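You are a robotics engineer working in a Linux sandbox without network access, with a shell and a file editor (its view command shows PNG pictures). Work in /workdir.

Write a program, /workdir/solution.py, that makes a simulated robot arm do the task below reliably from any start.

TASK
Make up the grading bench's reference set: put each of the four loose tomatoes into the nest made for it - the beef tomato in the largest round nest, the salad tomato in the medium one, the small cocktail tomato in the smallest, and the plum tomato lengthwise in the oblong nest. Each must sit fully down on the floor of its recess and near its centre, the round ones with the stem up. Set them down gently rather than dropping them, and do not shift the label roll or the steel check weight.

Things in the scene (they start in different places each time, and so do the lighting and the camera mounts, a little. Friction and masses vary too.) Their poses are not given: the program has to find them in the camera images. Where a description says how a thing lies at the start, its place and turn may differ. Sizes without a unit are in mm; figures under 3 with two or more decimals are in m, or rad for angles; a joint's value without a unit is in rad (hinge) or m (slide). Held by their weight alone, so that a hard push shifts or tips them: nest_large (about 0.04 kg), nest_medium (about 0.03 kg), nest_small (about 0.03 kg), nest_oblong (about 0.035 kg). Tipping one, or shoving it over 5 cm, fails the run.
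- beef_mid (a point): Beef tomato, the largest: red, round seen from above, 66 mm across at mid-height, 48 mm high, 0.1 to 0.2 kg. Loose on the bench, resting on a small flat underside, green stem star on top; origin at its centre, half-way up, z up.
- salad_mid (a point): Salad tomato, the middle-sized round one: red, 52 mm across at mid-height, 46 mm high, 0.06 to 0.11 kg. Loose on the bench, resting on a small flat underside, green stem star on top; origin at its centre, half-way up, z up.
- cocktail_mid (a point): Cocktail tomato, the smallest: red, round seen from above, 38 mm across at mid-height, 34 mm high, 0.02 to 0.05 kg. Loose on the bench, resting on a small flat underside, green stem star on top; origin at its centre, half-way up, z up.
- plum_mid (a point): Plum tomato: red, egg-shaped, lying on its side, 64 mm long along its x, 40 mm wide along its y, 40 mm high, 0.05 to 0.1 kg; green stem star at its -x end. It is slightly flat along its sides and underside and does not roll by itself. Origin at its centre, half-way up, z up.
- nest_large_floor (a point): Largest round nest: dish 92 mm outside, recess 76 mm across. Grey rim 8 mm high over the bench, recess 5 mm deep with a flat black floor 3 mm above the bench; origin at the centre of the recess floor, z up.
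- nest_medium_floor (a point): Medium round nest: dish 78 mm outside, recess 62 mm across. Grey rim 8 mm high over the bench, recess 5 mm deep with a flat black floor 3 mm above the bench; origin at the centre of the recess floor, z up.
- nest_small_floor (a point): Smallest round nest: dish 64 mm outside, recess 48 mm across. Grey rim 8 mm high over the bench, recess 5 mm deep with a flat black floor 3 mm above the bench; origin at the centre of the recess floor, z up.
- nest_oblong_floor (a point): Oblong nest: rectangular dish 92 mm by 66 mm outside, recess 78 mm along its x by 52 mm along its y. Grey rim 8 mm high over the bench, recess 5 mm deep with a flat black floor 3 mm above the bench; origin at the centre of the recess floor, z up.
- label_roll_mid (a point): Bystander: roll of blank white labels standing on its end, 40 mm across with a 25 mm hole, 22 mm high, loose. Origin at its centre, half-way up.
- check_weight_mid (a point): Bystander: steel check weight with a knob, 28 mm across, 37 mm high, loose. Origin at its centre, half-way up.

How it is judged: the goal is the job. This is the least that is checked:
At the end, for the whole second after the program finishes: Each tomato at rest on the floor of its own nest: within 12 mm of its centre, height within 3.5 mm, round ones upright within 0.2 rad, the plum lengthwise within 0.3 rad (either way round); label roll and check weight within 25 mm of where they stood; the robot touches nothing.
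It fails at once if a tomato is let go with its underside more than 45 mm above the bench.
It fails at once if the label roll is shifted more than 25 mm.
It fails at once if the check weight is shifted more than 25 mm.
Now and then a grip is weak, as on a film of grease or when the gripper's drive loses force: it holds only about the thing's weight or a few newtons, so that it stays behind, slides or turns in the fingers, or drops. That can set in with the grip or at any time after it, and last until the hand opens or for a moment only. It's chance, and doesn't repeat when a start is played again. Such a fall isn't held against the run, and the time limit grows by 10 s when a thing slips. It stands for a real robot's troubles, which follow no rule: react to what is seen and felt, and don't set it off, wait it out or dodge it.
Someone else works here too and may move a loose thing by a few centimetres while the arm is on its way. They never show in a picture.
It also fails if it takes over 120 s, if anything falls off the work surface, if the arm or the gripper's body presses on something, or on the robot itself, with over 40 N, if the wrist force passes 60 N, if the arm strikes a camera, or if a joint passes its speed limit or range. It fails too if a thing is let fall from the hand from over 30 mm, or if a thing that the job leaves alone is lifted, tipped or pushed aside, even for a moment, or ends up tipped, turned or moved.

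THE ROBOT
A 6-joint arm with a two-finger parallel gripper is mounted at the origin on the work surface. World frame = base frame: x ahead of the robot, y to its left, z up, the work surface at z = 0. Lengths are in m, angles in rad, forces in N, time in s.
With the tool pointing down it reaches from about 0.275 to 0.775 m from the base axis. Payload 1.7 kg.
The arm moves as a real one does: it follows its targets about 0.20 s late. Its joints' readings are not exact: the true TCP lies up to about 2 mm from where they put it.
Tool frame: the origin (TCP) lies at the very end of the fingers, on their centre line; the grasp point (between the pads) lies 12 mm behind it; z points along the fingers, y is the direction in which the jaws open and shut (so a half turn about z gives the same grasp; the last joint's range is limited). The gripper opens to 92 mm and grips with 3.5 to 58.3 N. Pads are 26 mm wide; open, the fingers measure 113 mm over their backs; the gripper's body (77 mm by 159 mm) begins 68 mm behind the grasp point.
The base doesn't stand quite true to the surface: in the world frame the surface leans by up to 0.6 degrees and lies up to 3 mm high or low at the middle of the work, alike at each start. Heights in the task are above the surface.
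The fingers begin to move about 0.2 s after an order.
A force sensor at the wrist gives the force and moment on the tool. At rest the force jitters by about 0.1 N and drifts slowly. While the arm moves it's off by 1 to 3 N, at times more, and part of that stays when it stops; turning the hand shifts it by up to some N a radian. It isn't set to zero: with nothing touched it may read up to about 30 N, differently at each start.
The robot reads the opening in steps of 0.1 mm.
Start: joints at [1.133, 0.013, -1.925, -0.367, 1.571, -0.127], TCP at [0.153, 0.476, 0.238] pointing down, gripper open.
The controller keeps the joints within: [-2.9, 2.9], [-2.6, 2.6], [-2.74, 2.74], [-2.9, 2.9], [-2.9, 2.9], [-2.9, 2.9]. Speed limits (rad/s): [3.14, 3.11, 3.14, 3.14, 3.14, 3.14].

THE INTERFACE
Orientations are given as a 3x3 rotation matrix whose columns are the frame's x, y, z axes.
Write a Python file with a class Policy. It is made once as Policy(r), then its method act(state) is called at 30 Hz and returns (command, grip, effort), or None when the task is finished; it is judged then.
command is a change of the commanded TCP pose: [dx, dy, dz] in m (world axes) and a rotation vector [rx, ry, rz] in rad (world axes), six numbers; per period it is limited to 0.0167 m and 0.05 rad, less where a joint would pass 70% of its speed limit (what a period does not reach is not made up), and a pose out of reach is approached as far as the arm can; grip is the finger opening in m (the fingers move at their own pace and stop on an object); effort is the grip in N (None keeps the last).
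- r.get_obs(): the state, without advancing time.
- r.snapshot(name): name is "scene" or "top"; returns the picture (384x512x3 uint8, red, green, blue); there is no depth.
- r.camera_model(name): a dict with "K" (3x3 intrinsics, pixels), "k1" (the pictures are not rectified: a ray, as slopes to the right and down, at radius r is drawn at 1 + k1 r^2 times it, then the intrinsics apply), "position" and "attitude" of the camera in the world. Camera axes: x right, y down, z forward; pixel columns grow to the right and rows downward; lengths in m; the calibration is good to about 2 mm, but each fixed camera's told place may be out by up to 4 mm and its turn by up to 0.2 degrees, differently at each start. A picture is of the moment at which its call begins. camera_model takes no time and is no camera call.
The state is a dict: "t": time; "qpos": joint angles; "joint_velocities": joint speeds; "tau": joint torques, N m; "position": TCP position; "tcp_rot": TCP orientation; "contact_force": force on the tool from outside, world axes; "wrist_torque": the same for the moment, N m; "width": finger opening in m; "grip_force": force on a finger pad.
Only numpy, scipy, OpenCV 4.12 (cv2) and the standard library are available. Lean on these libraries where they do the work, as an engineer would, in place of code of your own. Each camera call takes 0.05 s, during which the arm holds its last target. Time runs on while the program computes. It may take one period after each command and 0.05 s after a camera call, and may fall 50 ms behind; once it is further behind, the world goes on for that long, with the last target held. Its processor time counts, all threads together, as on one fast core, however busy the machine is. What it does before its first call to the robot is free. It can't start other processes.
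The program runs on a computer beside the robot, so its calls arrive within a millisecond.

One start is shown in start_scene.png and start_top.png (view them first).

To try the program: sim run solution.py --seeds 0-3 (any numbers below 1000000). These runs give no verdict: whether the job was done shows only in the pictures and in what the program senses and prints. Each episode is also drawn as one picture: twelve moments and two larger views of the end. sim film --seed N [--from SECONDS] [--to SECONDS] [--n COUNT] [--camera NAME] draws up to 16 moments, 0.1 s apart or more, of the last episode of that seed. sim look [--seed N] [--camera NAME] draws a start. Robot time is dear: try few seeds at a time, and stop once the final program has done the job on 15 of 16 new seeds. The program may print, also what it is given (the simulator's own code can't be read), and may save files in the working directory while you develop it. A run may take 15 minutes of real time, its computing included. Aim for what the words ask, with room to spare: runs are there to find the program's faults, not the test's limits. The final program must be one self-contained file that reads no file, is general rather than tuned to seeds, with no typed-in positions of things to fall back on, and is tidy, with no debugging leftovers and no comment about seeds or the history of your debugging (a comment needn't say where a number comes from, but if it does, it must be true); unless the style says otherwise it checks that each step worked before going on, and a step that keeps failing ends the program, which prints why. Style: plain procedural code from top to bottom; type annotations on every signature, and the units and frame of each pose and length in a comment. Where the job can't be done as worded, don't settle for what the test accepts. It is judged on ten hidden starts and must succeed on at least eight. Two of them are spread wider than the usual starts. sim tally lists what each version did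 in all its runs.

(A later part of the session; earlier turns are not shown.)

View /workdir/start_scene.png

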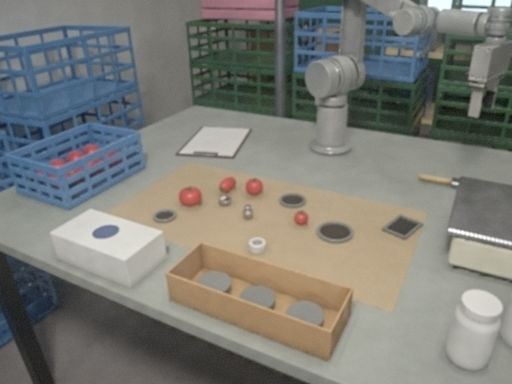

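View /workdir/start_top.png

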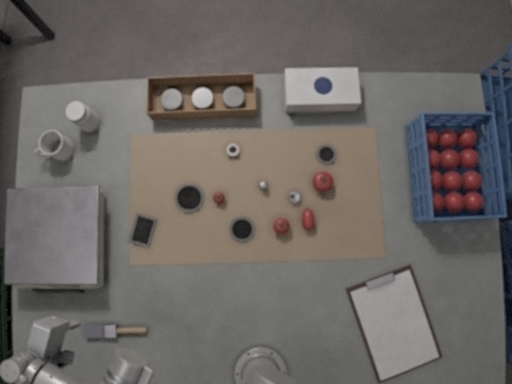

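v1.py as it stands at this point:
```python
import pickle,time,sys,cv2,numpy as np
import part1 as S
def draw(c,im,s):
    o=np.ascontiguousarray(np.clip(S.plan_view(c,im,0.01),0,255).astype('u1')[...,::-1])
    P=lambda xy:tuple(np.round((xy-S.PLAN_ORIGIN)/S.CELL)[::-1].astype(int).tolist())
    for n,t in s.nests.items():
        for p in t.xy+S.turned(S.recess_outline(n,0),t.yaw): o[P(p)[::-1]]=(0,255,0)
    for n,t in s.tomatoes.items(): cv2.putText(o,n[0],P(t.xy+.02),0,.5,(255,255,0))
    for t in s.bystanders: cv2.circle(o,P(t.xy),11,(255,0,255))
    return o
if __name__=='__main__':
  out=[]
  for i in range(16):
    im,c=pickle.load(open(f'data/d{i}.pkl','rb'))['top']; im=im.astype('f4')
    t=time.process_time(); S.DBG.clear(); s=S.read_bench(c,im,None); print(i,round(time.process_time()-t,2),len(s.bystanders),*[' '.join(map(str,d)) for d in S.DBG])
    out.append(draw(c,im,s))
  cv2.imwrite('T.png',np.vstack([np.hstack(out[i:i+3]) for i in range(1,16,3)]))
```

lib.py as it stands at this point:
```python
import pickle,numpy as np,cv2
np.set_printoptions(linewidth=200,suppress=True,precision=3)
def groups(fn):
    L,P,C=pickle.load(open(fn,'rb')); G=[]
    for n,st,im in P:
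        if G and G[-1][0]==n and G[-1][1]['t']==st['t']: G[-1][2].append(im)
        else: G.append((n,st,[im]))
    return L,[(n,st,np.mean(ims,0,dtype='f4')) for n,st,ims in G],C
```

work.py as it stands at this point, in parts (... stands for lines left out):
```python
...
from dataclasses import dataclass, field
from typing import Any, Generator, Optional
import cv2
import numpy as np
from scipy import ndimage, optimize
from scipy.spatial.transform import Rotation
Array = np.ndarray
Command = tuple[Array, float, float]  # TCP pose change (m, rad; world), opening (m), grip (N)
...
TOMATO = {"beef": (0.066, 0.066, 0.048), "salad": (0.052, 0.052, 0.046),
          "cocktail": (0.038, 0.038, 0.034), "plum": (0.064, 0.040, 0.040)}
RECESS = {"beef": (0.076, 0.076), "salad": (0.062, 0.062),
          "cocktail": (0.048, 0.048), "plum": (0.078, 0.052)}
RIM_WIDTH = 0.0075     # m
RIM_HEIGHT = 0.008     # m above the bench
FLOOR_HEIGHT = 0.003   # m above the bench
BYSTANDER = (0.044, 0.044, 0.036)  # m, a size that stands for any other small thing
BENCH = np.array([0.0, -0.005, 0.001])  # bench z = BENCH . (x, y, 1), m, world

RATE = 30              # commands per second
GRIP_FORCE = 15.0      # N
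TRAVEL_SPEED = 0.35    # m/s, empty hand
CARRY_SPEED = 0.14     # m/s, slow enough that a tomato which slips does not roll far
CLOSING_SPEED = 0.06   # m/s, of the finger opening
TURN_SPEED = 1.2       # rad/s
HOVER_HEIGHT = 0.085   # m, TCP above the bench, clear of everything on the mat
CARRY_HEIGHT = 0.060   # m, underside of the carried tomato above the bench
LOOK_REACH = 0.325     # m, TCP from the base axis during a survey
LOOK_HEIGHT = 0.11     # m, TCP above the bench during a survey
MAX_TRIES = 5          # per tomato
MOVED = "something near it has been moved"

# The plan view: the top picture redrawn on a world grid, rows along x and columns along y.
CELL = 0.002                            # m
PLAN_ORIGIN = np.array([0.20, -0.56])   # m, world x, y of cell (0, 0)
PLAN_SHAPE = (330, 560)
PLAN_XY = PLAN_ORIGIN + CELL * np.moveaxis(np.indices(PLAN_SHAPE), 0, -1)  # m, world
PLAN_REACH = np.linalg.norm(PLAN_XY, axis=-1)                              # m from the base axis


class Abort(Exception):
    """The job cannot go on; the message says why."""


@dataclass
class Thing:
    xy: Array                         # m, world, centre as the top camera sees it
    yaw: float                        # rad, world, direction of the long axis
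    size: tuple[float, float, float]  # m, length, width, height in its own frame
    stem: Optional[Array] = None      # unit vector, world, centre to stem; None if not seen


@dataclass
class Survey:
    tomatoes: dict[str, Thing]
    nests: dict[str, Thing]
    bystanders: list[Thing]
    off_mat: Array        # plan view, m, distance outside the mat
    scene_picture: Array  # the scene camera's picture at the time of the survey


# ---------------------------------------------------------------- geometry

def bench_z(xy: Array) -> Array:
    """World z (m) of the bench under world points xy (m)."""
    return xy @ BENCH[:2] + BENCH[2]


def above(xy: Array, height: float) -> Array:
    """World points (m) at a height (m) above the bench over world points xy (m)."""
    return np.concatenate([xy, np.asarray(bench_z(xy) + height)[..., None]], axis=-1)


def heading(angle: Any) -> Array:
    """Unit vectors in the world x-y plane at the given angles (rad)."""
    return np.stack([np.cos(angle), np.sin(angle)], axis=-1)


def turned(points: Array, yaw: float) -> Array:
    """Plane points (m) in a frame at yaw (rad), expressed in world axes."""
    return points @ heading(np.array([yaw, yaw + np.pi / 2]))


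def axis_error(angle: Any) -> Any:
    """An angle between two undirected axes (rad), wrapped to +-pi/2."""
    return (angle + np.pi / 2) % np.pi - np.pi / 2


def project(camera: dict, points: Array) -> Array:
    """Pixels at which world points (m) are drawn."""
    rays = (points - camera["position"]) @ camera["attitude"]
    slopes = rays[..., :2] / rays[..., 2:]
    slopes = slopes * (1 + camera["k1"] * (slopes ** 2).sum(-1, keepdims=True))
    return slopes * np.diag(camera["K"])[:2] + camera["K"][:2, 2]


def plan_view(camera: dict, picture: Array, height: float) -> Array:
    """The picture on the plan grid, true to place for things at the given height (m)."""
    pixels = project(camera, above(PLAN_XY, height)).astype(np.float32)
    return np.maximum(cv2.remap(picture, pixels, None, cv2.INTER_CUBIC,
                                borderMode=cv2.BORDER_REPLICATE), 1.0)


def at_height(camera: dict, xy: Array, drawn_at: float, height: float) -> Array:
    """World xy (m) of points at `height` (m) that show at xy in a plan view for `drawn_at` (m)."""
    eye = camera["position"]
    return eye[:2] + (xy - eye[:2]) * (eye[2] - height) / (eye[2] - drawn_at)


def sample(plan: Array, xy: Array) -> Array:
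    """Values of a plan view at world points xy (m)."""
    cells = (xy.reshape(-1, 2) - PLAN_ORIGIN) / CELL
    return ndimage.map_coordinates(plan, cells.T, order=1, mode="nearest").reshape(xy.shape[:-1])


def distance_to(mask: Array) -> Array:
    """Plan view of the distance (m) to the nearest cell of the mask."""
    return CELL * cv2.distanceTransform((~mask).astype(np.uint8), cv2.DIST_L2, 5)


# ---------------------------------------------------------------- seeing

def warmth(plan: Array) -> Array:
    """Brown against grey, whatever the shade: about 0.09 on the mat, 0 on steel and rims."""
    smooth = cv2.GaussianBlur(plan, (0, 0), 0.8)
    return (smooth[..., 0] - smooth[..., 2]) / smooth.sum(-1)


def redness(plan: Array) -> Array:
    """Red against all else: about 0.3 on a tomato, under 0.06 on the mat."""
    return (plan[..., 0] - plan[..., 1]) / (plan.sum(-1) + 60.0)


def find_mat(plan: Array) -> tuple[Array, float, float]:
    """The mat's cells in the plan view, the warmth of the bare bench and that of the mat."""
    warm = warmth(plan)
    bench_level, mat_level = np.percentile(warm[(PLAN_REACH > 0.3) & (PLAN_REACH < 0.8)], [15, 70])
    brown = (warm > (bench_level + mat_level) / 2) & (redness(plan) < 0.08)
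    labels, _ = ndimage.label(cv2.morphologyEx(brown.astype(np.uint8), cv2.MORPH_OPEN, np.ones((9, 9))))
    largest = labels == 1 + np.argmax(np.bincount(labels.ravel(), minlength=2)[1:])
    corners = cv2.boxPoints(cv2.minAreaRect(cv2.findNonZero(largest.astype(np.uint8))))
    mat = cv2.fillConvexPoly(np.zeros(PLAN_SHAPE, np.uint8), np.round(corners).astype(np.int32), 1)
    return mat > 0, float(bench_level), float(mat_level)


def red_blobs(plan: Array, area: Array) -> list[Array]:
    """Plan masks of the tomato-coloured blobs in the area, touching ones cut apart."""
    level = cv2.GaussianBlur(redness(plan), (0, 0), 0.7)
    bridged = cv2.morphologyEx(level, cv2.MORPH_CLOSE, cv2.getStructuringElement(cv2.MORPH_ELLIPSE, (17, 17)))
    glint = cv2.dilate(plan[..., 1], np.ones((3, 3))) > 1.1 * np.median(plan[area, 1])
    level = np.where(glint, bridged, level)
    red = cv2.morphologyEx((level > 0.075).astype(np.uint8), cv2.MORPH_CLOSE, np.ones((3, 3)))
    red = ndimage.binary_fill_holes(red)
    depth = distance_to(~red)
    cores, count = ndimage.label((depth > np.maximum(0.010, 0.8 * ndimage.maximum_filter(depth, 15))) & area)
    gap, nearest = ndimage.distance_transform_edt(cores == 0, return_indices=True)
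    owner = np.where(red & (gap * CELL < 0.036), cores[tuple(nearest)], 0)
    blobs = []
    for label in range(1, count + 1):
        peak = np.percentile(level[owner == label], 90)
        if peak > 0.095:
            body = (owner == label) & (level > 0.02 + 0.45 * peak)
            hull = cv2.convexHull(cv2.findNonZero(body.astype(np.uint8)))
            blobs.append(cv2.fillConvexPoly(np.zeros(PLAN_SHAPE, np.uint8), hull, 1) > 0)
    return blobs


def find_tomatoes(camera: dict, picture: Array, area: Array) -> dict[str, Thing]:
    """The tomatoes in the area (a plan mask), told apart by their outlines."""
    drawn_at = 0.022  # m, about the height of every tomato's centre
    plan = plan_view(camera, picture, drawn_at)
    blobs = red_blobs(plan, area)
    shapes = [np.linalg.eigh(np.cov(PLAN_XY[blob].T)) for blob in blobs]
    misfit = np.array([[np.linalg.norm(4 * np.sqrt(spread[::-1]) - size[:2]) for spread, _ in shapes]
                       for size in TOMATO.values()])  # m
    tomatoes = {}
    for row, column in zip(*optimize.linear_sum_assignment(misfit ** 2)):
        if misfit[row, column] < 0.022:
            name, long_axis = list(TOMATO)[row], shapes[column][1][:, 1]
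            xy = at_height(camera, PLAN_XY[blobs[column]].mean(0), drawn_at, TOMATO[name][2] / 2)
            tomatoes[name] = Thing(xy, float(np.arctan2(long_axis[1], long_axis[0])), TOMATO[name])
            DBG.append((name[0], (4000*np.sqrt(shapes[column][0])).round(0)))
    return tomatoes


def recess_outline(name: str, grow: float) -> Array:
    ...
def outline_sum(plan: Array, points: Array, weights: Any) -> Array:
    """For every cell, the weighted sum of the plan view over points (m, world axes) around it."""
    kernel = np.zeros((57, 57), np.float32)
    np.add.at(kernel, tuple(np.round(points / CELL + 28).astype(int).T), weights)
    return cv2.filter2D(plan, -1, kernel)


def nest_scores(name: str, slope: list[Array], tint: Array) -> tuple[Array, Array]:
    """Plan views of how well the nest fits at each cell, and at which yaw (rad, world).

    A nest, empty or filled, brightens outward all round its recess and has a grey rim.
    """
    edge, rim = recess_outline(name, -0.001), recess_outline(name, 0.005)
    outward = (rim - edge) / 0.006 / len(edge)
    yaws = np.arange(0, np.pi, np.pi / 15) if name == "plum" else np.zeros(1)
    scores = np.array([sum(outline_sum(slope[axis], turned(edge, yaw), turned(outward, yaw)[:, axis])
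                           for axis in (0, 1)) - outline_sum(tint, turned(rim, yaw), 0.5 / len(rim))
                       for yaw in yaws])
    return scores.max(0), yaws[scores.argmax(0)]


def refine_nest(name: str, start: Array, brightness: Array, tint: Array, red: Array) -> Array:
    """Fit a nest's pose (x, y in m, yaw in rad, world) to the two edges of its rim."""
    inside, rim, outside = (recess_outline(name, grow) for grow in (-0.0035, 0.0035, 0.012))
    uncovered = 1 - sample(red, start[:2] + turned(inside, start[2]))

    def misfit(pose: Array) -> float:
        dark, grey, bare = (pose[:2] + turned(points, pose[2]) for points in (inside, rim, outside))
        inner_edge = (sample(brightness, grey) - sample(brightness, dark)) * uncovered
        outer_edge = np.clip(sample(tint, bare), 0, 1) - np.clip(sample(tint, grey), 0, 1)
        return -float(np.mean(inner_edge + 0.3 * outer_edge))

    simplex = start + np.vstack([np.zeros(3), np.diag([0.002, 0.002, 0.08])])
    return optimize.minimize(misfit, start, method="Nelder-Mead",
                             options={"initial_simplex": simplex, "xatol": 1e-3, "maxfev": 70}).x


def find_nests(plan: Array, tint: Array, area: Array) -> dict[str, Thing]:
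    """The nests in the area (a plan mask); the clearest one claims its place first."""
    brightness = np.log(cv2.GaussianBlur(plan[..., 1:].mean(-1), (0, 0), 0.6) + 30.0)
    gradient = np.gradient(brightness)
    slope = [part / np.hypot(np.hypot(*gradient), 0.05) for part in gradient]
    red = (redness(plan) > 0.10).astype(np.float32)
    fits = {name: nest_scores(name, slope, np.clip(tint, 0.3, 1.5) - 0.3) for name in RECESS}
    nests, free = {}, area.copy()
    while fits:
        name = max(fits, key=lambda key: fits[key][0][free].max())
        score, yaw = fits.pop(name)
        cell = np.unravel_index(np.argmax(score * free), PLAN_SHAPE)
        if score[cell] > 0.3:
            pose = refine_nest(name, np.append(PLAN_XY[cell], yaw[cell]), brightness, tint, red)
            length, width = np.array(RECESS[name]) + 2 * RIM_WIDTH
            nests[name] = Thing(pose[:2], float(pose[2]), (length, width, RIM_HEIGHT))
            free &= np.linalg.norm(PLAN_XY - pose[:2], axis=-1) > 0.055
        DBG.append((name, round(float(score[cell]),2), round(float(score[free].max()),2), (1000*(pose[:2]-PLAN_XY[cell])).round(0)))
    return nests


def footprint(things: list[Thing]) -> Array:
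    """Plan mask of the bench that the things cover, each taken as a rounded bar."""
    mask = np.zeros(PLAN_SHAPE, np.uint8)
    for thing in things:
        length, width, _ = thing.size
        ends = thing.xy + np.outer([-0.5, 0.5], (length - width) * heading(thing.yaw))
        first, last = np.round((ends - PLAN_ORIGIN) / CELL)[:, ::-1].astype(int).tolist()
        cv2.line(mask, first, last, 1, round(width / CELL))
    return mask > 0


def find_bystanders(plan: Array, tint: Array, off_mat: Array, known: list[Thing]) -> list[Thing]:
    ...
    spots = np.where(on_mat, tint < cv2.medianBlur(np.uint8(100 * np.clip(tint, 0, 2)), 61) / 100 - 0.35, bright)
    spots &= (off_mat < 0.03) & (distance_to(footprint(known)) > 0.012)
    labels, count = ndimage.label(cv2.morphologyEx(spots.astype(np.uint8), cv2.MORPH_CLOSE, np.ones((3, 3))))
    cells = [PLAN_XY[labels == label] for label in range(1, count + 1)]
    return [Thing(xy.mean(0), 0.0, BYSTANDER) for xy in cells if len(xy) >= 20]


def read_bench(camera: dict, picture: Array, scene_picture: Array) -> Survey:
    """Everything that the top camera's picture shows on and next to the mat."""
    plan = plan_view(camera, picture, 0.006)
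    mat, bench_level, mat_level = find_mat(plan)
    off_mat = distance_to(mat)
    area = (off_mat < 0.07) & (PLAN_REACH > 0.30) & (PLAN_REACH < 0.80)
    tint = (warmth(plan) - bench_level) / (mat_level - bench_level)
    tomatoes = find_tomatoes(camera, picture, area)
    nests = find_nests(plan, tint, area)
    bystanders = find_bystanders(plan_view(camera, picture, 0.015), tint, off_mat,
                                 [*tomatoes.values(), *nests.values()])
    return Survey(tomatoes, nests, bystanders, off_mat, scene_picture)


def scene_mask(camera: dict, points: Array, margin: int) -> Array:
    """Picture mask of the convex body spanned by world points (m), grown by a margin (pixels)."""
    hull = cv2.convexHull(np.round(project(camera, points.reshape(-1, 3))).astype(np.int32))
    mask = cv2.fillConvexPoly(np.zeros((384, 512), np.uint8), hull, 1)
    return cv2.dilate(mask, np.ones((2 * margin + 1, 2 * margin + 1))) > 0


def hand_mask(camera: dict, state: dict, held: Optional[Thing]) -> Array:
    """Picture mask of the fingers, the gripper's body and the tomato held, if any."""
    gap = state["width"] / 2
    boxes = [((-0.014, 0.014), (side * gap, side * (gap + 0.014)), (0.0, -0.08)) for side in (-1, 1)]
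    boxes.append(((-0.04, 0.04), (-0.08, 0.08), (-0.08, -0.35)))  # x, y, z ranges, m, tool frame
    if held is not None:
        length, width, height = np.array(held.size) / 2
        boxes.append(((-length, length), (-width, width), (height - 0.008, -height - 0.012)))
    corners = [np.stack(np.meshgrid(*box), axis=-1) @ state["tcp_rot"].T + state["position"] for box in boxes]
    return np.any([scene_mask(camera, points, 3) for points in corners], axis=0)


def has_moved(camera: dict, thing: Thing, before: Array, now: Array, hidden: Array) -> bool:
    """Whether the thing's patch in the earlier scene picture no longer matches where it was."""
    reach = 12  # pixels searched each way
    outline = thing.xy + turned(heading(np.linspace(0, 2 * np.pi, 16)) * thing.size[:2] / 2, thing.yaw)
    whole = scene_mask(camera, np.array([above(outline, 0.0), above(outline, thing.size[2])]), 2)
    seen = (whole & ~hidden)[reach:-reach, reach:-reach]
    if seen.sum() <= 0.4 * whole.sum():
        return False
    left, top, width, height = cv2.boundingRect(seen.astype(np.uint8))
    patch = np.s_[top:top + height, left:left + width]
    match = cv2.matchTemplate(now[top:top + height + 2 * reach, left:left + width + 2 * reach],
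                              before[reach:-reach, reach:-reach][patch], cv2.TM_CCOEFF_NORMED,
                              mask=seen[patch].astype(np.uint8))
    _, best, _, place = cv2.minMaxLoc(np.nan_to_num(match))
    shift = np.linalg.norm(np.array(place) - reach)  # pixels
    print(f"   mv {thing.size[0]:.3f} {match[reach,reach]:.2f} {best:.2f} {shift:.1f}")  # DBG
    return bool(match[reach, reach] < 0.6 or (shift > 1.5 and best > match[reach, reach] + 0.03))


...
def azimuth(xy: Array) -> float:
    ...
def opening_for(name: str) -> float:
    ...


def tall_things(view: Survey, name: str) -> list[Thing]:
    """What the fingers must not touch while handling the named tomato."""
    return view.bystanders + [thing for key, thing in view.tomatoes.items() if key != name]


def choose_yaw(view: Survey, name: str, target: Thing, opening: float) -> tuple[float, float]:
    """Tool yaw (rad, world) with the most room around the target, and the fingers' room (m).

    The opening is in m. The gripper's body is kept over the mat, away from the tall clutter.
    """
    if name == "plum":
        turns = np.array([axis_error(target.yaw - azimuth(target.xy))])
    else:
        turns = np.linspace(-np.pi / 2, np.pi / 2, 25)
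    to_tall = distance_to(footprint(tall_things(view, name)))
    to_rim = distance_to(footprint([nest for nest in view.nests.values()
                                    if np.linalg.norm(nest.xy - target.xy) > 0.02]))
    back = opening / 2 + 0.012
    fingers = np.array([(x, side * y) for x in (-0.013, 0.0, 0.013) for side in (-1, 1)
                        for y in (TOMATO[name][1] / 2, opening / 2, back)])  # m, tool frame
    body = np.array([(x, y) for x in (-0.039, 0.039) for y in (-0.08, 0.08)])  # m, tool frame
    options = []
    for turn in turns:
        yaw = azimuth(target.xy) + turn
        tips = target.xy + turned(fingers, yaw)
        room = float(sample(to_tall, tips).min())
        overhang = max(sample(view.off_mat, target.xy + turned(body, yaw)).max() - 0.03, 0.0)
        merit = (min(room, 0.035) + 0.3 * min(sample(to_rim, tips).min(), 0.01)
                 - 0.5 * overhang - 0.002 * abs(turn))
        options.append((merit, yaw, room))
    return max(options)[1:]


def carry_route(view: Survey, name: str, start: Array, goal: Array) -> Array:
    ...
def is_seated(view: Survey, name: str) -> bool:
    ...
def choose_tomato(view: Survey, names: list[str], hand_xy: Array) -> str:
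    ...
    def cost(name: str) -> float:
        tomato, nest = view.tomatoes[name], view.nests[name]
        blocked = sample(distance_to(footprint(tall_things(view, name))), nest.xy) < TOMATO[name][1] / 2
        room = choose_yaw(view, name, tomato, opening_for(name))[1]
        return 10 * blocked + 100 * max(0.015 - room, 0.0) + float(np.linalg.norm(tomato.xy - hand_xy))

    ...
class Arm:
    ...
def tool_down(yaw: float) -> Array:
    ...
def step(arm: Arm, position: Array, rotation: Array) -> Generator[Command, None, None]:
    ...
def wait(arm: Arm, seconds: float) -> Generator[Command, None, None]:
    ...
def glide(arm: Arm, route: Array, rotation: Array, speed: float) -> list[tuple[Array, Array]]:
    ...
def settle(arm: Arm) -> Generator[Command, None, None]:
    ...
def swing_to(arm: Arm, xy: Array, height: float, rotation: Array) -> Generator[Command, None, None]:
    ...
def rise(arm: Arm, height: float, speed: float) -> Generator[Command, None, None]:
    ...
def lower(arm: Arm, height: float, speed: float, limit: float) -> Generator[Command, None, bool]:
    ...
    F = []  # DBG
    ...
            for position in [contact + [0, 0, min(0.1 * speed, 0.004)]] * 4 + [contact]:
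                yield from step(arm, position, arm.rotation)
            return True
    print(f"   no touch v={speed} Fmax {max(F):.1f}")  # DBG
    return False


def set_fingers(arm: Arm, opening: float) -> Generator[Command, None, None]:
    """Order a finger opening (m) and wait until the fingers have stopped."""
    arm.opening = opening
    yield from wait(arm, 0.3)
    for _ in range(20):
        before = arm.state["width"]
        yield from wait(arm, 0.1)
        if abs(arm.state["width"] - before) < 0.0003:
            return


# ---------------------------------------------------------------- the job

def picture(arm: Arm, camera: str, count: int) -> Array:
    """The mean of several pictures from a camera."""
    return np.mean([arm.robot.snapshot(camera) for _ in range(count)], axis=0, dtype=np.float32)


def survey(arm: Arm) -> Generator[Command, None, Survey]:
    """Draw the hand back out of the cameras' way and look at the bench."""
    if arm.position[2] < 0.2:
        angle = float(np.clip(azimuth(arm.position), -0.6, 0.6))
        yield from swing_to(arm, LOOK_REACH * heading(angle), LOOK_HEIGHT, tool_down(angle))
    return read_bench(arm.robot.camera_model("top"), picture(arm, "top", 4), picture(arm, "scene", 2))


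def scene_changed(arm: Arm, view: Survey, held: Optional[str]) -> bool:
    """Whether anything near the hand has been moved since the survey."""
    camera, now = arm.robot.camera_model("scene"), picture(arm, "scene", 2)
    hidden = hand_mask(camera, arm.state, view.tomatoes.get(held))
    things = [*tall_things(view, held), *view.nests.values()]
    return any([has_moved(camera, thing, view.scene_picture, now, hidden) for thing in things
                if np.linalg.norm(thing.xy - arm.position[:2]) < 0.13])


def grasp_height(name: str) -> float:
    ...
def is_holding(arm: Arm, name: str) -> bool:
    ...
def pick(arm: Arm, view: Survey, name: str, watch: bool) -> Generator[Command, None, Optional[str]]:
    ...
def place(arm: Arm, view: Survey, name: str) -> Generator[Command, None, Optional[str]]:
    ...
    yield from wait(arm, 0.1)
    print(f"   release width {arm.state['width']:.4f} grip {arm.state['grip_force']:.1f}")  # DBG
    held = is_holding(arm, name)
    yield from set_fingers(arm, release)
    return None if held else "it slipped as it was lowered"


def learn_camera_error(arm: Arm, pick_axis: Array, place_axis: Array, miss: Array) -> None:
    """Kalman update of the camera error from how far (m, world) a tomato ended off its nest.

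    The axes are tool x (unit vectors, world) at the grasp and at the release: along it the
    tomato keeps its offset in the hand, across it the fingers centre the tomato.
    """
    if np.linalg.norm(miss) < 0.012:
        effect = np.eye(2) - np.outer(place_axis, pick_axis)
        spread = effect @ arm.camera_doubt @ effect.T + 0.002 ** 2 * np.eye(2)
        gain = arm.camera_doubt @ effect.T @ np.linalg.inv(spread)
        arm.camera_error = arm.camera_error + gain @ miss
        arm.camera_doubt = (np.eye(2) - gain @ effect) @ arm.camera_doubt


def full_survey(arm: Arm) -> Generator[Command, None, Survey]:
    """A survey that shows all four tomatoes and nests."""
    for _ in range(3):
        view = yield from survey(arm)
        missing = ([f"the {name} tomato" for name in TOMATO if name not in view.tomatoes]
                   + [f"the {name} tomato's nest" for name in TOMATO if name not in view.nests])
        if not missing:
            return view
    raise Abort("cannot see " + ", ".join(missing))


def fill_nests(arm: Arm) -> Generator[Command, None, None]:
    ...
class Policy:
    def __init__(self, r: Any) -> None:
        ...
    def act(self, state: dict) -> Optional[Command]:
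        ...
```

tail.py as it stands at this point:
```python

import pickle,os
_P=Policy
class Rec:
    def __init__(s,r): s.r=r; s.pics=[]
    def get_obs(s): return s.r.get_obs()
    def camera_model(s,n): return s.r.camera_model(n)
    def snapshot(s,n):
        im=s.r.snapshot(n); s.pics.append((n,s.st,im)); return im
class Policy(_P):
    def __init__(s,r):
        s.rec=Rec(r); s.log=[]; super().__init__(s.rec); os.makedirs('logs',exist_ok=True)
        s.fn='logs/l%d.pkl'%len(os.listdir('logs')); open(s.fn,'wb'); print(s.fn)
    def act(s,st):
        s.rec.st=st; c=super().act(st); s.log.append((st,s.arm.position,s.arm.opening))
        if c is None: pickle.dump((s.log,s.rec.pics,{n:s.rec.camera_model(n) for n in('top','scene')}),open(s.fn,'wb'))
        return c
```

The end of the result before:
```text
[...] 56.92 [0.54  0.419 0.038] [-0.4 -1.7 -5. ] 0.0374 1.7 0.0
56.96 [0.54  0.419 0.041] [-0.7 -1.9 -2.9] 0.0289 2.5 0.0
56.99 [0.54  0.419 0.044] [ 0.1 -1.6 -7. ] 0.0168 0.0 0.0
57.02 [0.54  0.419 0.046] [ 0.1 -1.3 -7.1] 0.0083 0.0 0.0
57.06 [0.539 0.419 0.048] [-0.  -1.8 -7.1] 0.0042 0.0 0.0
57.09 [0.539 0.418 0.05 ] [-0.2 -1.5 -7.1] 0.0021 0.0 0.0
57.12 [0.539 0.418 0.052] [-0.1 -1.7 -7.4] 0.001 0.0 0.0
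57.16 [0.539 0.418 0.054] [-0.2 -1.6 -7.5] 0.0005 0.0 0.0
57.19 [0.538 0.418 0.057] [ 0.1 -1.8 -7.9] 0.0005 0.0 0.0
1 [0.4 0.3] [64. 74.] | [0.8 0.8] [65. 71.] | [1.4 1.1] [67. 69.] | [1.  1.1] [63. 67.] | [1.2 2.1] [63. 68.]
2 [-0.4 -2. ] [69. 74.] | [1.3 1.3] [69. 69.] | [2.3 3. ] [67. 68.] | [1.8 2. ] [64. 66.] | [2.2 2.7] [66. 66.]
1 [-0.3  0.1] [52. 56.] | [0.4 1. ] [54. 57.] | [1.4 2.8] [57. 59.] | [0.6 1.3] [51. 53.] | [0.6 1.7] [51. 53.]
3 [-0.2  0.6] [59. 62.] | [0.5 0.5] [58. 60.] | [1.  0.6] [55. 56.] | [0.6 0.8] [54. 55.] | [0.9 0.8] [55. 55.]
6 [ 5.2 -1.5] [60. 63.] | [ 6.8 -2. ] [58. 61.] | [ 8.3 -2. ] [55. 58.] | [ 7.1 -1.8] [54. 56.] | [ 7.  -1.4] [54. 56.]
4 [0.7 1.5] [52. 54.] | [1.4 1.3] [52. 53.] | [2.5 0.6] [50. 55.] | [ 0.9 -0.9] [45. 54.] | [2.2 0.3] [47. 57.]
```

```bash
cd /workdir; python3 - <<'E'
s=open('work.py').read()
def rep(a,b):
    global s
    assert s.count(a)==1,(s.count(a),a); s=s.replace(a,b)
def between(a,b,new):
    global s
    i=s.index(a); j=s.index(b,i); s=s[:i]+new+s[j:]
rep('''    blobs = []
    for label in range(1, count + 1):
        peak = np.percentile(level[owner == label], 90)
        if peak > 0.095:
            body = (owner == label) & (level > 0.02 + 0.45 * peak)
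''','''    # Outlines come from a measure that treats the mat, shadows and black floors alike.
    excess = plan[..., 0] - np.median(plan[area, 0] / plan[area, 1]) * plan[..., 1]
    excess = cv2.GaussianBlur(excess / (plan.sum(-1) + 700.0), (0, 0), 0.7)
    blobs = []
    for label in range(1, count + 1):
        blob = owner == label
        if np.percentile(level[blob], 90) > 0.095:
            body = blob & (excess > 0.5 * np.percentile(excess[blob], 85))
''')
between('def nest_scores','def footprint','''def nest_scores(name: str, slope: list[Array], tint: Array) -> tuple[Array, Array]:
    """Plan views of how well the empty nest fits at each cell, and at which yaw (rad, world).

    A nest brightens outward all round its recess and has a grey rim.
    """
    edge, rim = recess_outline(name, -0.001), recess_outline(name, 0.005)
    outward = (rim - edge) / 0.006 / len(edge)
    yaws = np.arange(0, np.pi, np.pi / 15) if name == "plum" else np.zeros(1)
    scores = np.array([sum(outline_sum(slope[axis], turned(edge, yaw), turned(outward, yaw)[:, axis])
                           for axis in (0, 1)) - outline_sum(tint, turned(rim, yaw), 0.5 / len(rim))
                       for yaw in yaws])
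    return scores.max(0), yaws[scores.argmax(0)]


def refine_nest(name: str, start: Array, brightness: Array) -> Array:
    """Fit a nest's pose (x, y in m, yaw in rad, world) to the edge of its recess."""
    floor, rim = recess_outline(name, -0.0035), recess_outline(name, 0.0025)

    def misfit(pose: Array) -> float:
        return float(np.mean(sample(brightness, pose[:2] + turned(floor, pose[2]))
                             - sample(brightness, pose[:2] + turned(rim, pose[2]))))

    simplex = start + np.vstack([np.zeros(3), np.diag([0.002, 0.002, 0.08])])
    return optimize.minimize(misfit, start, method="Nelder-Mead",
                             options={"initial_simplex": simplex, "maxfev": 70}).x


def find_nests(plan: Array, tint: Array, area: Array) -> dict[str, Thing]:
    """The empty nests in the area (a plan mask); the clearest one claims its place first."""
    brightness = np.log(cv2.GaussianBlur(plan[..., 1:].mean(-1), (0, 0), 0.6) + 30.0)
    gradient = np.gradient(brightness)
    slope = [part / np.hypot(np.hypot(*gradient), 0.05) for part in gradient]
    fits = {name: nest_scores(name, slope, np.clip(tint, 0.3, 1.5) - 0.3) for name in RECESS}
    dark = cv2.blur(plan[..., 0], (11, 11)) < 0.65 * np.median(plan[area, 0])
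    nests, free = {}, area & dark
    while fits:
        name = max(fits, key=lambda key: (fits[key][0] * free).max())
        score, yaw = fits.pop(name)
        cell = np.unravel_index(np.argmax(score * free), PLAN_SHAPE)
        DBG.append((name, round(float((score * free)[cell]),2), round(float(cv2.blur(plan[..., 0], (11, 11))[cell]/np.median(plan[area, 0])),2)))  # DBG
        if free[cell] and score[cell] > 0.62:
            pose = refine_nest(name, np.append(PLAN_XY[cell], yaw[cell]), brightness)
            length, width = np.array(RECESS[name]) + 2 * RIM_WIDTH
            nests[name] = Thing(pose[:2], float(pose[2]), (length, width, RIM_HEIGHT))
            free &= np.linalg.norm(PLAN_XY - pose[:2], axis=-1) > 0.055
    return nests


''')
rep('''def read_bench(camera: dict, picture: Array, scene_picture: Array) -> Survey:
    """Everything that the top camera's picture shows on and next to the mat."""''','''def read_bench(camera: dict, picture: Array, scene_picture: Array, earlier: Optional[Survey]) -> Survey:
    """Everything on and next to the mat; a nest out of sight is kept from the earlier survey."""''')
rep('''    nests = find_nests(plan, tint, area)
''','''    seen = find_nests(plan, tint, area)
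    nests = (earlier.nests if earlier else {}) | seen
''')
rep("Survey(tomatoes, nests, bystanders,","Survey(tomatoes, nests, set(nests) - set(seen), bystanders,")
rep('''    nests: dict[str, Thing]
''','''    nests: dict[str, Thing]
    covered: set[str]     # the nests that are remembered rather than seen
''')
rep("(4000*np.sqrt(shapes[column][0])).round(0)))","(4000*np.sqrt(shapes[column][0])).round(0)))  # DBG")
rep("match[reach, reach] < 0.6 or","match[reach, reach] < 0.5 or")
rep('''    print(f"   mv {thing''','''    if match[reach, reach] < 0.8 or shift > 1.5: print(f"   mv {thing''')
between('def choose_yaw','    to_tall =','''def choose_yaw(view: Survey, name: str, target: Thing, opening: float, liked: float) -> tuple[float, float]:
    """Tool yaw (rad, world) with the most room around the target, and the fingers' room (m).

    The opening is in m. The gripper's body is kept over the mat, away from the tall clutter.
    Among equals, the yaw nearest the liked one (rad, world) wins.
    """
    yaws = target.yaw + np.pi * np.arange(-2, 3) if name == "plum" else liked + np.linspace(-np.pi, np.pi, 49)
''')
rep('''    for turn in turns:
        yaw = azimuth(target.xy) + turn
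''','''    for yaw in yaws[np.abs(yaws - azimuth(target.xy)) < WRIST_RANGE]:
''')
rep("0.002 * abs(turn))","0.004 * abs(yaw - liked))")
rep("choose_yaw(view, name, tomato, opening_for(name))[1]","choose_yaw(view, name, tomato, opening_for(name), 0.0)[1]")
rep("HOVER_HEIGHT = 0.085","WRIST_RANGE = 2.4      # rad, tool yaw either side of the direction in which the arm reaches\nHOVER_HEIGHT = 0.085")
between('@dataclass\nclass Arm','def set_fingers','''@dataclass
class Arm:
    robot: Any
    state: dict     # the latest reading
    pose: Array     # commanded TCP pose: x, y, z (m, world), yaw (rad, world), tilt (rad, about tool y)
    opening: float  # m, commanded
    # How far the top camera places things from where the arm finds them (m, world), and the
    # covariance (m^2) of that estimate.
    camera_error: Array = field(default_factory=lambda: np.zeros(2))
    camera_doubt: Array = field(default_factory=lambda: 0.004 ** 2 * np.eye(2))


def tool_axes(pose: Array) -> Rotation:
    """Tool orientation (world) for a pose as in Arm; with no tilt it points straight down."""
    return Rotation.from_euler("ZYX", [pose[3], pose[4], np.pi])


def measured_pose(state: dict, near_yaw: float) -> Array:
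    """The pose, as in Arm, that the robot reads, with its yaw within pi of near_yaw (rad, world)."""
    yaw, tilt, _ = Rotation.from_matrix(state["tcp_rot"]).as_euler("ZYX")
    return np.append(state["position"], [near_yaw + (yaw - near_yaw + np.pi) % (2 * np.pi) - np.pi, tilt])


def step(arm: Arm, pose: Array) -> Generator[Command, None, None]:
    """Command a pose, as in Arm, for one period."""
    change = np.append(pose[:3] - arm.pose[:3], (tool_axes(pose) * tool_axes(arm.pose).inv()).as_rotvec())
    arm.pose = pose
    yield change, arm.opening, GRIP_FORCE


def wait(arm: Arm, seconds: float) -> Generator[Command, None, None]:
    """Hold the commanded pose."""
    for _ in range(round(seconds * RATE)):
        yield from step(arm, arm.pose)


def glide(arm: Arm, route: Array, angles: Any, speed: float) -> Array:
    """One pose per period along a route of world points (m), turning to angles = yaw, tilt (rad).

    The speed (m/s) is the cruising speed; the motion starts and ends softly.
    """
    route = np.vstack([arm.pose[:3], route])
    distance = np.append(0, np.cumsum(np.linalg.norm(np.diff(route, axis=0), axis=1) + 1e-9))
    turn = angles - arm.pose[3:]
    periods = int(RATE * max(distance[-1] / speed, np.linalg.norm(turn) / TURN_SPEED)) + 1
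    pace = np.convolve(np.ones(periods), np.ones(5 + int(20 * speed)))
    share = np.cumsum(pace) / pace.sum()
    return np.column_stack([np.interp(share * distance[-1], distance, axis) for axis in route.T]
                           + [arm.pose[3:] + np.outer(share, turn)])


def settle(arm: Arm) -> Generator[Command, None, None]:
    """Wait for the arm to arrive, and make up for any motion that the controller cut short."""
    goal = arm.pose
    for _ in range(3):
        yield from wait(arm, 0.3)
        for _ in range(RATE):
            if np.abs(arm.state["joint_velocities"]).max() < 0.02:
                break
            yield from step(arm, goal)
        reached = measured_pose(arm.state, goal[3])
        if np.linalg.norm((goal - reached)[:3]) < 0.005 and np.linalg.norm((goal - reached)[3:]) < 0.025:
            return
        print("   resync", (goal - reached).round(4))  # DBG
        arm.pose = reached
        for pose in glide(arm, goal[:3], goal[3:], 0.1):
            yield from step(arm, pose)
    raise Abort(f"the arm cannot reach {goal[:3].round(3)}")


def swing_to(arm: Arm, xy: Array, height: float, angles: Any) -> Generator[Command, None, None]:
    """Take the TCP on an arc about the base to world xy (m), a height (m) and yaw, tilt (rad)."""
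    reach = np.linspace(np.linalg.norm(arm.pose[:2]), np.linalg.norm(xy), 30)
    angle = np.linspace(azimuth(arm.pose), azimuth(xy), 30)
    z = arm.pose[2] + (above(xy, height)[2] - arm.pose[2]) * np.linspace(0, 1, 30) ** 3  # sinks late
    for pose in glide(arm, np.column_stack([reach[:, None] * heading(angle), z]), angles, TRAVEL_SPEED):
        yield from step(arm, pose)
    yield from settle(arm)


def rise(arm: Arm, height: float, speed: float) -> Generator[Command, None, None]:
    """Take the TCP straight up to a height (m) above the bench, at a speed in m/s."""
    for pose in glide(arm, above(arm.pose[:2], height), arm.pose[3:], speed):
        yield from step(arm, pose)


def lower(arm: Arm, height: float, speed: float, force: float, least_width: float) -> Generator[Command, None, bool]:
    """Lower the TCP to a height (m) above the bench at a speed (m/s); True if it got there.

    It stops on meeting the force (N) or when the fingers close below least_width (m). The arm
    runs behind its target, so the target is then put back above where the arm is.
    """
    unloaded = arm.state["contact_force"][2]
    poses = glide(arm, above(arm.pose[:2], height), arm.pose[3:], speed)
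    for pose in [*poses, *[poses[-1]] * round(0.3 * RATE)]:
        yield from step(arm, pose)
        if arm.state["contact_force"][2] - unloaded > force or arm.state["width"] < least_width:
            print(f"   touch v={speed} h={arm.state['position'][2]-bench_z(arm.pose[:2]):.4f} goal {height:.4f} F={arm.state['contact_force'][2] - unloaded:.1f} w={arm.state['width']:.4f}")  # DBG
            safe_z = arm.state["position"][2] + (0.0007 if speed <= CREEP_SPEED else 0.012)
            for _ in range(round(0.3 * RATE)):
                yield from step(arm, arm.pose + [0, 0, min(safe_z - arm.pose[2], 0.012), 0, 0])
            return False
    return True


''')
rep("CLOSING_SPEED = 0.06 ","LOWERING_SPEED = 0.05  # m/s\nCREEP_SPEED = 0.008    # m/s, while feeling for a nest's floor\nCLOSING_SPEED = 0.06 ")
between('def survey(','def scene_changed','''def survey(arm: Arm, earlier: Optional[Survey]) -> Generator[Command, None, Survey]:
    """Draw the hand back out of the cameras' way, unless it is still at its start, and look."""
    if earlier is not None:
        angle = float(np.clip(azimuth(arm.pose), -0.6, 0.6))
        yield from swing_to(arm, LOOK_REACH * heading(angle), LOOK_HEIGHT, (angle, 0.0))
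    return read_bench(arm.robot.camera_model("top"), picture(arm, "top", 4), picture(arm, "scene", 2), earlier)


''')
rep("thing.xy - arm.position[:2]) < 0.13","thing.xy - arm.pose[:2]) < 0.13")
between('def pick(','def learn_camera','''def grip(arm: Arm, name: str) -> Generator[Command, None, bool]:
    """Close the fingers gently on the tomato; True if they hold it firmly, else open them again."""
    for opening in np.arange(opening_for(name), TOMATO[name][1] - 0.004, -CLOSING_SPEED / RATE):
        arm.opening = float(opening)
        yield from wait(arm, 1 / RATE)
    yield from set_fingers(arm, 0.0)
    print(f"   width {arm.state['width']:.4f} grip {arm.state['grip_force']:.1f}")  # DBG
    if is_holding(arm, name) and arm.state["grip_force"] > GRIP_FORCE / 2:
        return True
    yield from set_fingers(arm, opening_for(name))
    return False


def pick(arm: Arm, view: Survey, name: str, watch: bool) -> Generator[Command, None, Optional[str]]:
    """Grasp the tomato and lift it to carrying height. Returns what went wrong, or None."""
    tomato = view.tomatoes[name]
    arm.opening = opening_for(name)
    yaw, room = choose_yaw(view, name, tomato, arm.opening, azimuth(tomato.xy + view.nests[name].xy))
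    print(f"  pick {name} t={arm.state['t']:.1f} {tomato.xy.round(3)} yaw {yaw:.2f} room {room:.3f}")  # DBG
    yield from swing_to(arm, tomato.xy - arm.camera_error, HOVER_HEIGHT, (yaw, 0.0))
    if watch and scene_changed(arm, view, None):
        return MOVED
    nested = any(np.linalg.norm(nest.xy - tomato.xy) < 0.03 for nest in view.nests.values())
    if not (yield from lower(arm, grasp_height(name) + nested * FLOOR_HEIGHT, LOWERING_SPEED, 4.0, 0.0)):
        return "the fingers struck something"
    if not (yield from grip(arm, name)):
        return "the fingers got no firm hold"
    yield from rise(arm, grasp_height(name) + CARRY_HEIGHT, 0.08)
    yield from wait(arm, 0.15)
    return None if is_holding(arm, name) else "it slipped as it was lifted"


def carry(arm: Arm, view: Survey, name: str) -> Generator[Command, None, None]:
    """Carry the held tomato to above its nest, stopping early if it is lost."""
    nest = view.nests[name]
    yaw, room = choose_yaw(view, name, nest, TOMATO[name][1] + RELEASE_GAP, arm.pose[3])
    print(f"  place {name} t={arm.state['t']:.1f} {nest.xy.round(3)} yaw {yaw:.2f} room {room:.3f}")  # DBG
    route = carry_route(view, name, arm.pose[:2], nest.xy - arm.camera_error)
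    for pose in glide(arm, above(route, grasp_height(name) + CARRY_HEIGHT), (yaw, 0.0), CARRY_SPEED):
        if is_holding(arm, name):
            yield from step(arm, pose)
    yield from settle(arm)


def set_down(arm: Arm, name: str) -> Generator[Command, None, Optional[str]]:
    """Lower the held tomato until it meets the floor and let go. Returns what went wrong, or None."""
    seated = grasp_height(name) + FLOOR_HEIGHT  # m, TCP height with the tomato on the floor
    yield from lower(arm, seated + 0.005, LOWERING_SPEED, 4.0, arm.state["width"] - 0.002)
    if is_holding(arm, name):
        yield from lower(arm, seated - 0.003, CREEP_SPEED, 1.0, 0.7 * TOMATO[name][1])
    print(f"   release width {arm.state['width']:.4f} grip {arm.state['grip_force']:.1f}")  # DBG
    if not is_holding(arm, name):
        return "it slipped as it was lowered"
    yield from set_fingers(arm, TOMATO[name][1] + RELEASE_GAP)
    return None


def place(arm: Arm, view: Survey, name: str) -> Generator[Command, None, tuple[Survey, Optional[str]]]:
    """Put the held tomato into its nest. Returns the latest survey and what went wrong, or None."""
    if name in view.covered:
        view = yield from survey(arm, view)
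    yield from carry(arm, view, name)
    for _ in range(2):
        if not is_holding(arm, name) or not scene_changed(arm, view, name):
            break
        print(f"{arm.state['t']:.1f} s, {name} tomato's nest: {MOVED}")
        view = yield from survey(arm, view)
        yield from carry(arm, view, name)
    if not is_holding(arm, name):
        return view, "it slipped on the way"
    return view, (yield from set_down(arm, name))


''')
rep("MAX_TRIES = 5 ","RELEASE_GAP = 0.016    # m, finger opening beyond the tomato's width when letting go\nMAX_TRIES = 5 ")
rep("hidden = hand_mask(camera, arm.state, view.tomatoes.get(held))","hidden = hand_mask(camera, arm.state, held)")
rep("held: Optional[Thing]) -> Array","held: Optional[str]) -> Array"); rep("np.array(held.size) / 2","np.array(TOMATO[held]) / 2")
between('def full_survey','    def act(','''def full_survey(arm: Arm, view: Optional[Survey]) -> Generator[Command, None, Survey]:
    """A survey, following on the given one, that has all four tomatoes and nests."""
    for _ in range(3):
        view = yield from survey(arm, view)
        missing = ([f"the {name} tomato" for name in TOMATO if name not in view.tomatoes]
                   + [f"the {name} tomato's nest" for name in TOMATO if name not in view.nests])
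        if not missing:
            return view
    raise Abort("cannot see " + ", ".join(missing))


def fill_nests(arm: Arm) -> Generator[Command, None, None]:
    """Move tomatoes until a survey shows all four seated."""
    tries = dict.fromkeys(TOMATO, 0)
    false_alarm = False
    view = yield from full_survey(arm, None)
    while pending := [name for name in TOMATO if not is_seated(view, name)]:
        name = choose_tomato(view, pending, arm.pose[:2])
        tries[name] += 1
        if tries[name] > MAX_TRIES:
            raise Abort(f"the {name} tomato is still not in its nest after {MAX_TRIES} tries")
        trouble = yield from pick(arm, view, name, watch=not false_alarm)
        pick_yaw = arm.pose[3]
        if trouble is None:
            view, trouble = yield from place(arm, view, name)
        place_yaw = arm.pose[3]
        if trouble is not None:
            print(f"{arm.state['t']:.1f} s, {name} tomato: {trouble}")
        yield from rise(arm, HOVER_HEIGHT, 0.15)
        earlier, view = view, (yield from full_survey(arm, view))
        false_alarm = trouble == MOVED and np.linalg.norm(view.tomatoes[name].xy - earlier.tomatoes[name].xy) < 0.005
        if trouble is None:
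            learn_camera_error(arm, pick_yaw, place_yaw, view.tomatoes[name].xy - view.nests[name].xy)
        print(f"  => miss", (1000*(view.tomatoes[name].xy - view.nests[name].xy)).round(1), f"yaw {axis_error(view.tomatoes[name].yaw - view.nests[name].yaw):.2f} cam", (1000*arm.camera_error).round(1), len(view.bystanders), *[' '.join(map(str,d)) for d in DBG[-8:]])  # DBG
    print(f"{arm.state['t']:.1f} s: all four tomatoes are in their nests")


class Policy:
    def __init__(self, r: Any) -> None:
        state = r.get_obs()
        self.arm = Arm(r, state, measured_pose(state, azimuth(state["position"])), state["width"])
        self.commands = fill_nests(self.arm)

''')
rep("pick_axis: Array, place_axis: Array, miss","pick_yaw: float, place_yaw: float, miss")
rep('''    The axes are tool x (unit vectors, world) at the grasp and at the release: along it the
    tomato keeps''','''    The yaws (rad, world) are the tool's at the grasp and at the release: along tool x the
    tomato keeps''')
rep("np.outer(place_axis, pick_axis)","np.outer(heading(place_yaw), heading(pick_yaw))")
open('work.py','w').write(s)
t=open('tail.py').read().replace("s.arm.position","s.arm.pose")
open('tail.py','w').write(t)
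E
sed -i 's/part1/work/; s/im,None)/im,None,None)/' v1.py; python3 v1.py
python3 - <<'E'
import sys; sys.path.insert(0,'/workdir')
from lib import *
import work as S
L,G,C=groups('/workdir/logs/l3.pkl'); v=None
for g in G:
    if g[0]=='top': S.DBG.clear(); v=S.read_bench(C['top'],g[2],None,v); print(v.covered,len(v.bystanders),*[' '.join(map(str,d)) for d in S.DBG])
E
```

```text
0 0.88 3 b [66. 67.] s [53. 54.] c [39. 40.] p [41. 67.] cocktail 0.91 0.3 plum 0.91 0.31 beef 0.91 0.25 salad 0.9 0.27
1 0.92 3 b [65. 68.] s [51. 54.] c [38. 40.] p [41. 64.] beef 0.87 0.32 cocktail 0.85 0.32 salad 0.85 0.33 plum 0.79 0.36
2 0.81 3 b [65. 68.] s [52. 54.] c [38. 39.] p [41. 64.] beef 0.86 0.3 cocktail 0.85 0.32 salad 0.83 0.22 plum 0.8 0.29
3 0.91 3 b [66. 66.] s [51. 55.] c [39. 40.] p [41. 63.] salad 0.89 0.26 plum 0.89 0.33 beef 0.88 0.29 cocktail 0.87 0.26
4 1.02 3 b [64. 68.] s [51. 54.] c [39. 41.] p [41. 65.] beef 0.87 0.31 cocktail 0.86 0.27 salad 0.86 0.27 plum 0.82 0.28
5 1.04 3 b [65. 71.] s [52. 54.] c [40. 41.] p [42. 66.] beef 0.92 0.31 cocktail 0.86 0.27 salad 0.85 0.27 plum 0.82 0.3
6 1.01 3 b [65. 68.] s [51. 54.] c [39. 41.] p [42. 66.] salad 0.88 0.47 beef 0.83 0.39 cocktail 0.82 0.36 plum 0.82 0.38
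7 0.9 3 b [65. 66.] s [52. 54.] c [37. 39.] p [40. 66.] salad 0.85 0.31 plum 0.85 0.31 beef 0.85 0.42 cocktail 0.85 0.31
8 0.9 3 b [66. 68.] s [52. 54.] c [38. 41.] p [42. 64.] beef 0.9 0.29 cocktail 0.89 0.29 salad 0.88 0.28 plum 0.87 0.27
9 0.92 3 b [66. 69.] s [51. 55.] c [40. 42.] p [44. 65.] cocktail 0.95 0.33 beef 0.89 0.32 salad 0.87 0.33 plum 0.83 0.3
10 0.88 3 b [66. 69.] s [52. 54.] c [40. 42.] p [42. 66.] cocktail 0.82 0.4 beef 0.81 0.43 salad 0.8 0.39 plum 0.77 0.47
11 0.9 3 b [65. 67.] s [51. 52.] c [39. 40.] p [42. 65.] beef 0.89 0.28 plum 0.87 0.3 salad 0.87 0.3 cocktail 0.87 0.28
12 0.87 3 b [65. 67.] s [53. 54.] c [37. 39.] p [40. 65.] beef 0.89 0.26 plum 0.85 0.27 cocktail 0.83 0.34 salad 0.83 0.26
13 1.04 3 b [65. 67.] s [52. 55.] c [39. 41.] p [41. 63.] beef 0.81 0.38 salad 0.8 0.41 cocktail 0.79 0.36 plum 0.74 0.43
14 1.03 3 b [65. 68.] s [51. 53.] c [40. 42.] p [42. 65.] cocktail 0.95 0.32 salad 0.93 0.29 beef 0.9 0.37 plum 0.89 0.31
15 0.92 3 b [65. 69.] s [52. 55.] c [37. 38.] p [41. 66.] salad 0.93 0.5 beef 0.8 0.42 plum 0.78 0.45 cocktail 0.75 0.5
set() 3 b [65. 71.] s [52. 54.] c [40. 41.] p [42. 66.] beef 0.92 0.31 cocktail 0.87 0.27 salad 0.86 0.27 plum 0.83 0.3
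set() 3 b [64. 71.] s [52. 54.] c [40. 41.] p [42. 66.] beef 0.92 0.31 cocktail 0.86 0.27 salad 0.85 0.27 plum 0.83 0.3
{'beef'} 3 b [67. 68.] s [51. 54.] c [40. 41.] p [42. 66.] cocktail 0.86 0.27 salad 0.86 0.27 plum 0.83 0.3 beef 0.38 0.48
{'beef', 'salad'} 4 b [67. 69.] s [56. 58.] c [40. 41.] p [42. 66.] cocktail 0.87 0.26 plum 0.83 0.3 beef 0.37 0.48 salad 0.37 0.58
{'beef'} 3 b [67. 69.] s [47. 50.] c [40. 41.] p [42. 66.] cocktail 0.86 0.26 salad 0.85 0.27 plum 0.83 0.3 beef 0.34 0.65
{'beef'} 3 b [67. 69.] s [48. 50.] c [40. 41.] p [42. 66.] cocktail 0.86 0.27 salad 0.86 0.27 plum 0.83 0.3 beef 0.32 0.47
{'beef', 'salad'} 4 b [67. 68.] s [55. 59.] c [40. 42.] p [42. 66.] cocktail 0.86 0.26 plum 0.83 0.3 beef 0.37 0.47 salad 0.37 0.58
{'beef'} 3 b [67. 69.] s [47. 50.] c [40. 41.] p [42. 66.] cocktail 0.86 0.27 salad 0.85 0.26 plum 0.83 0.3 beef 0.36 0.64
```

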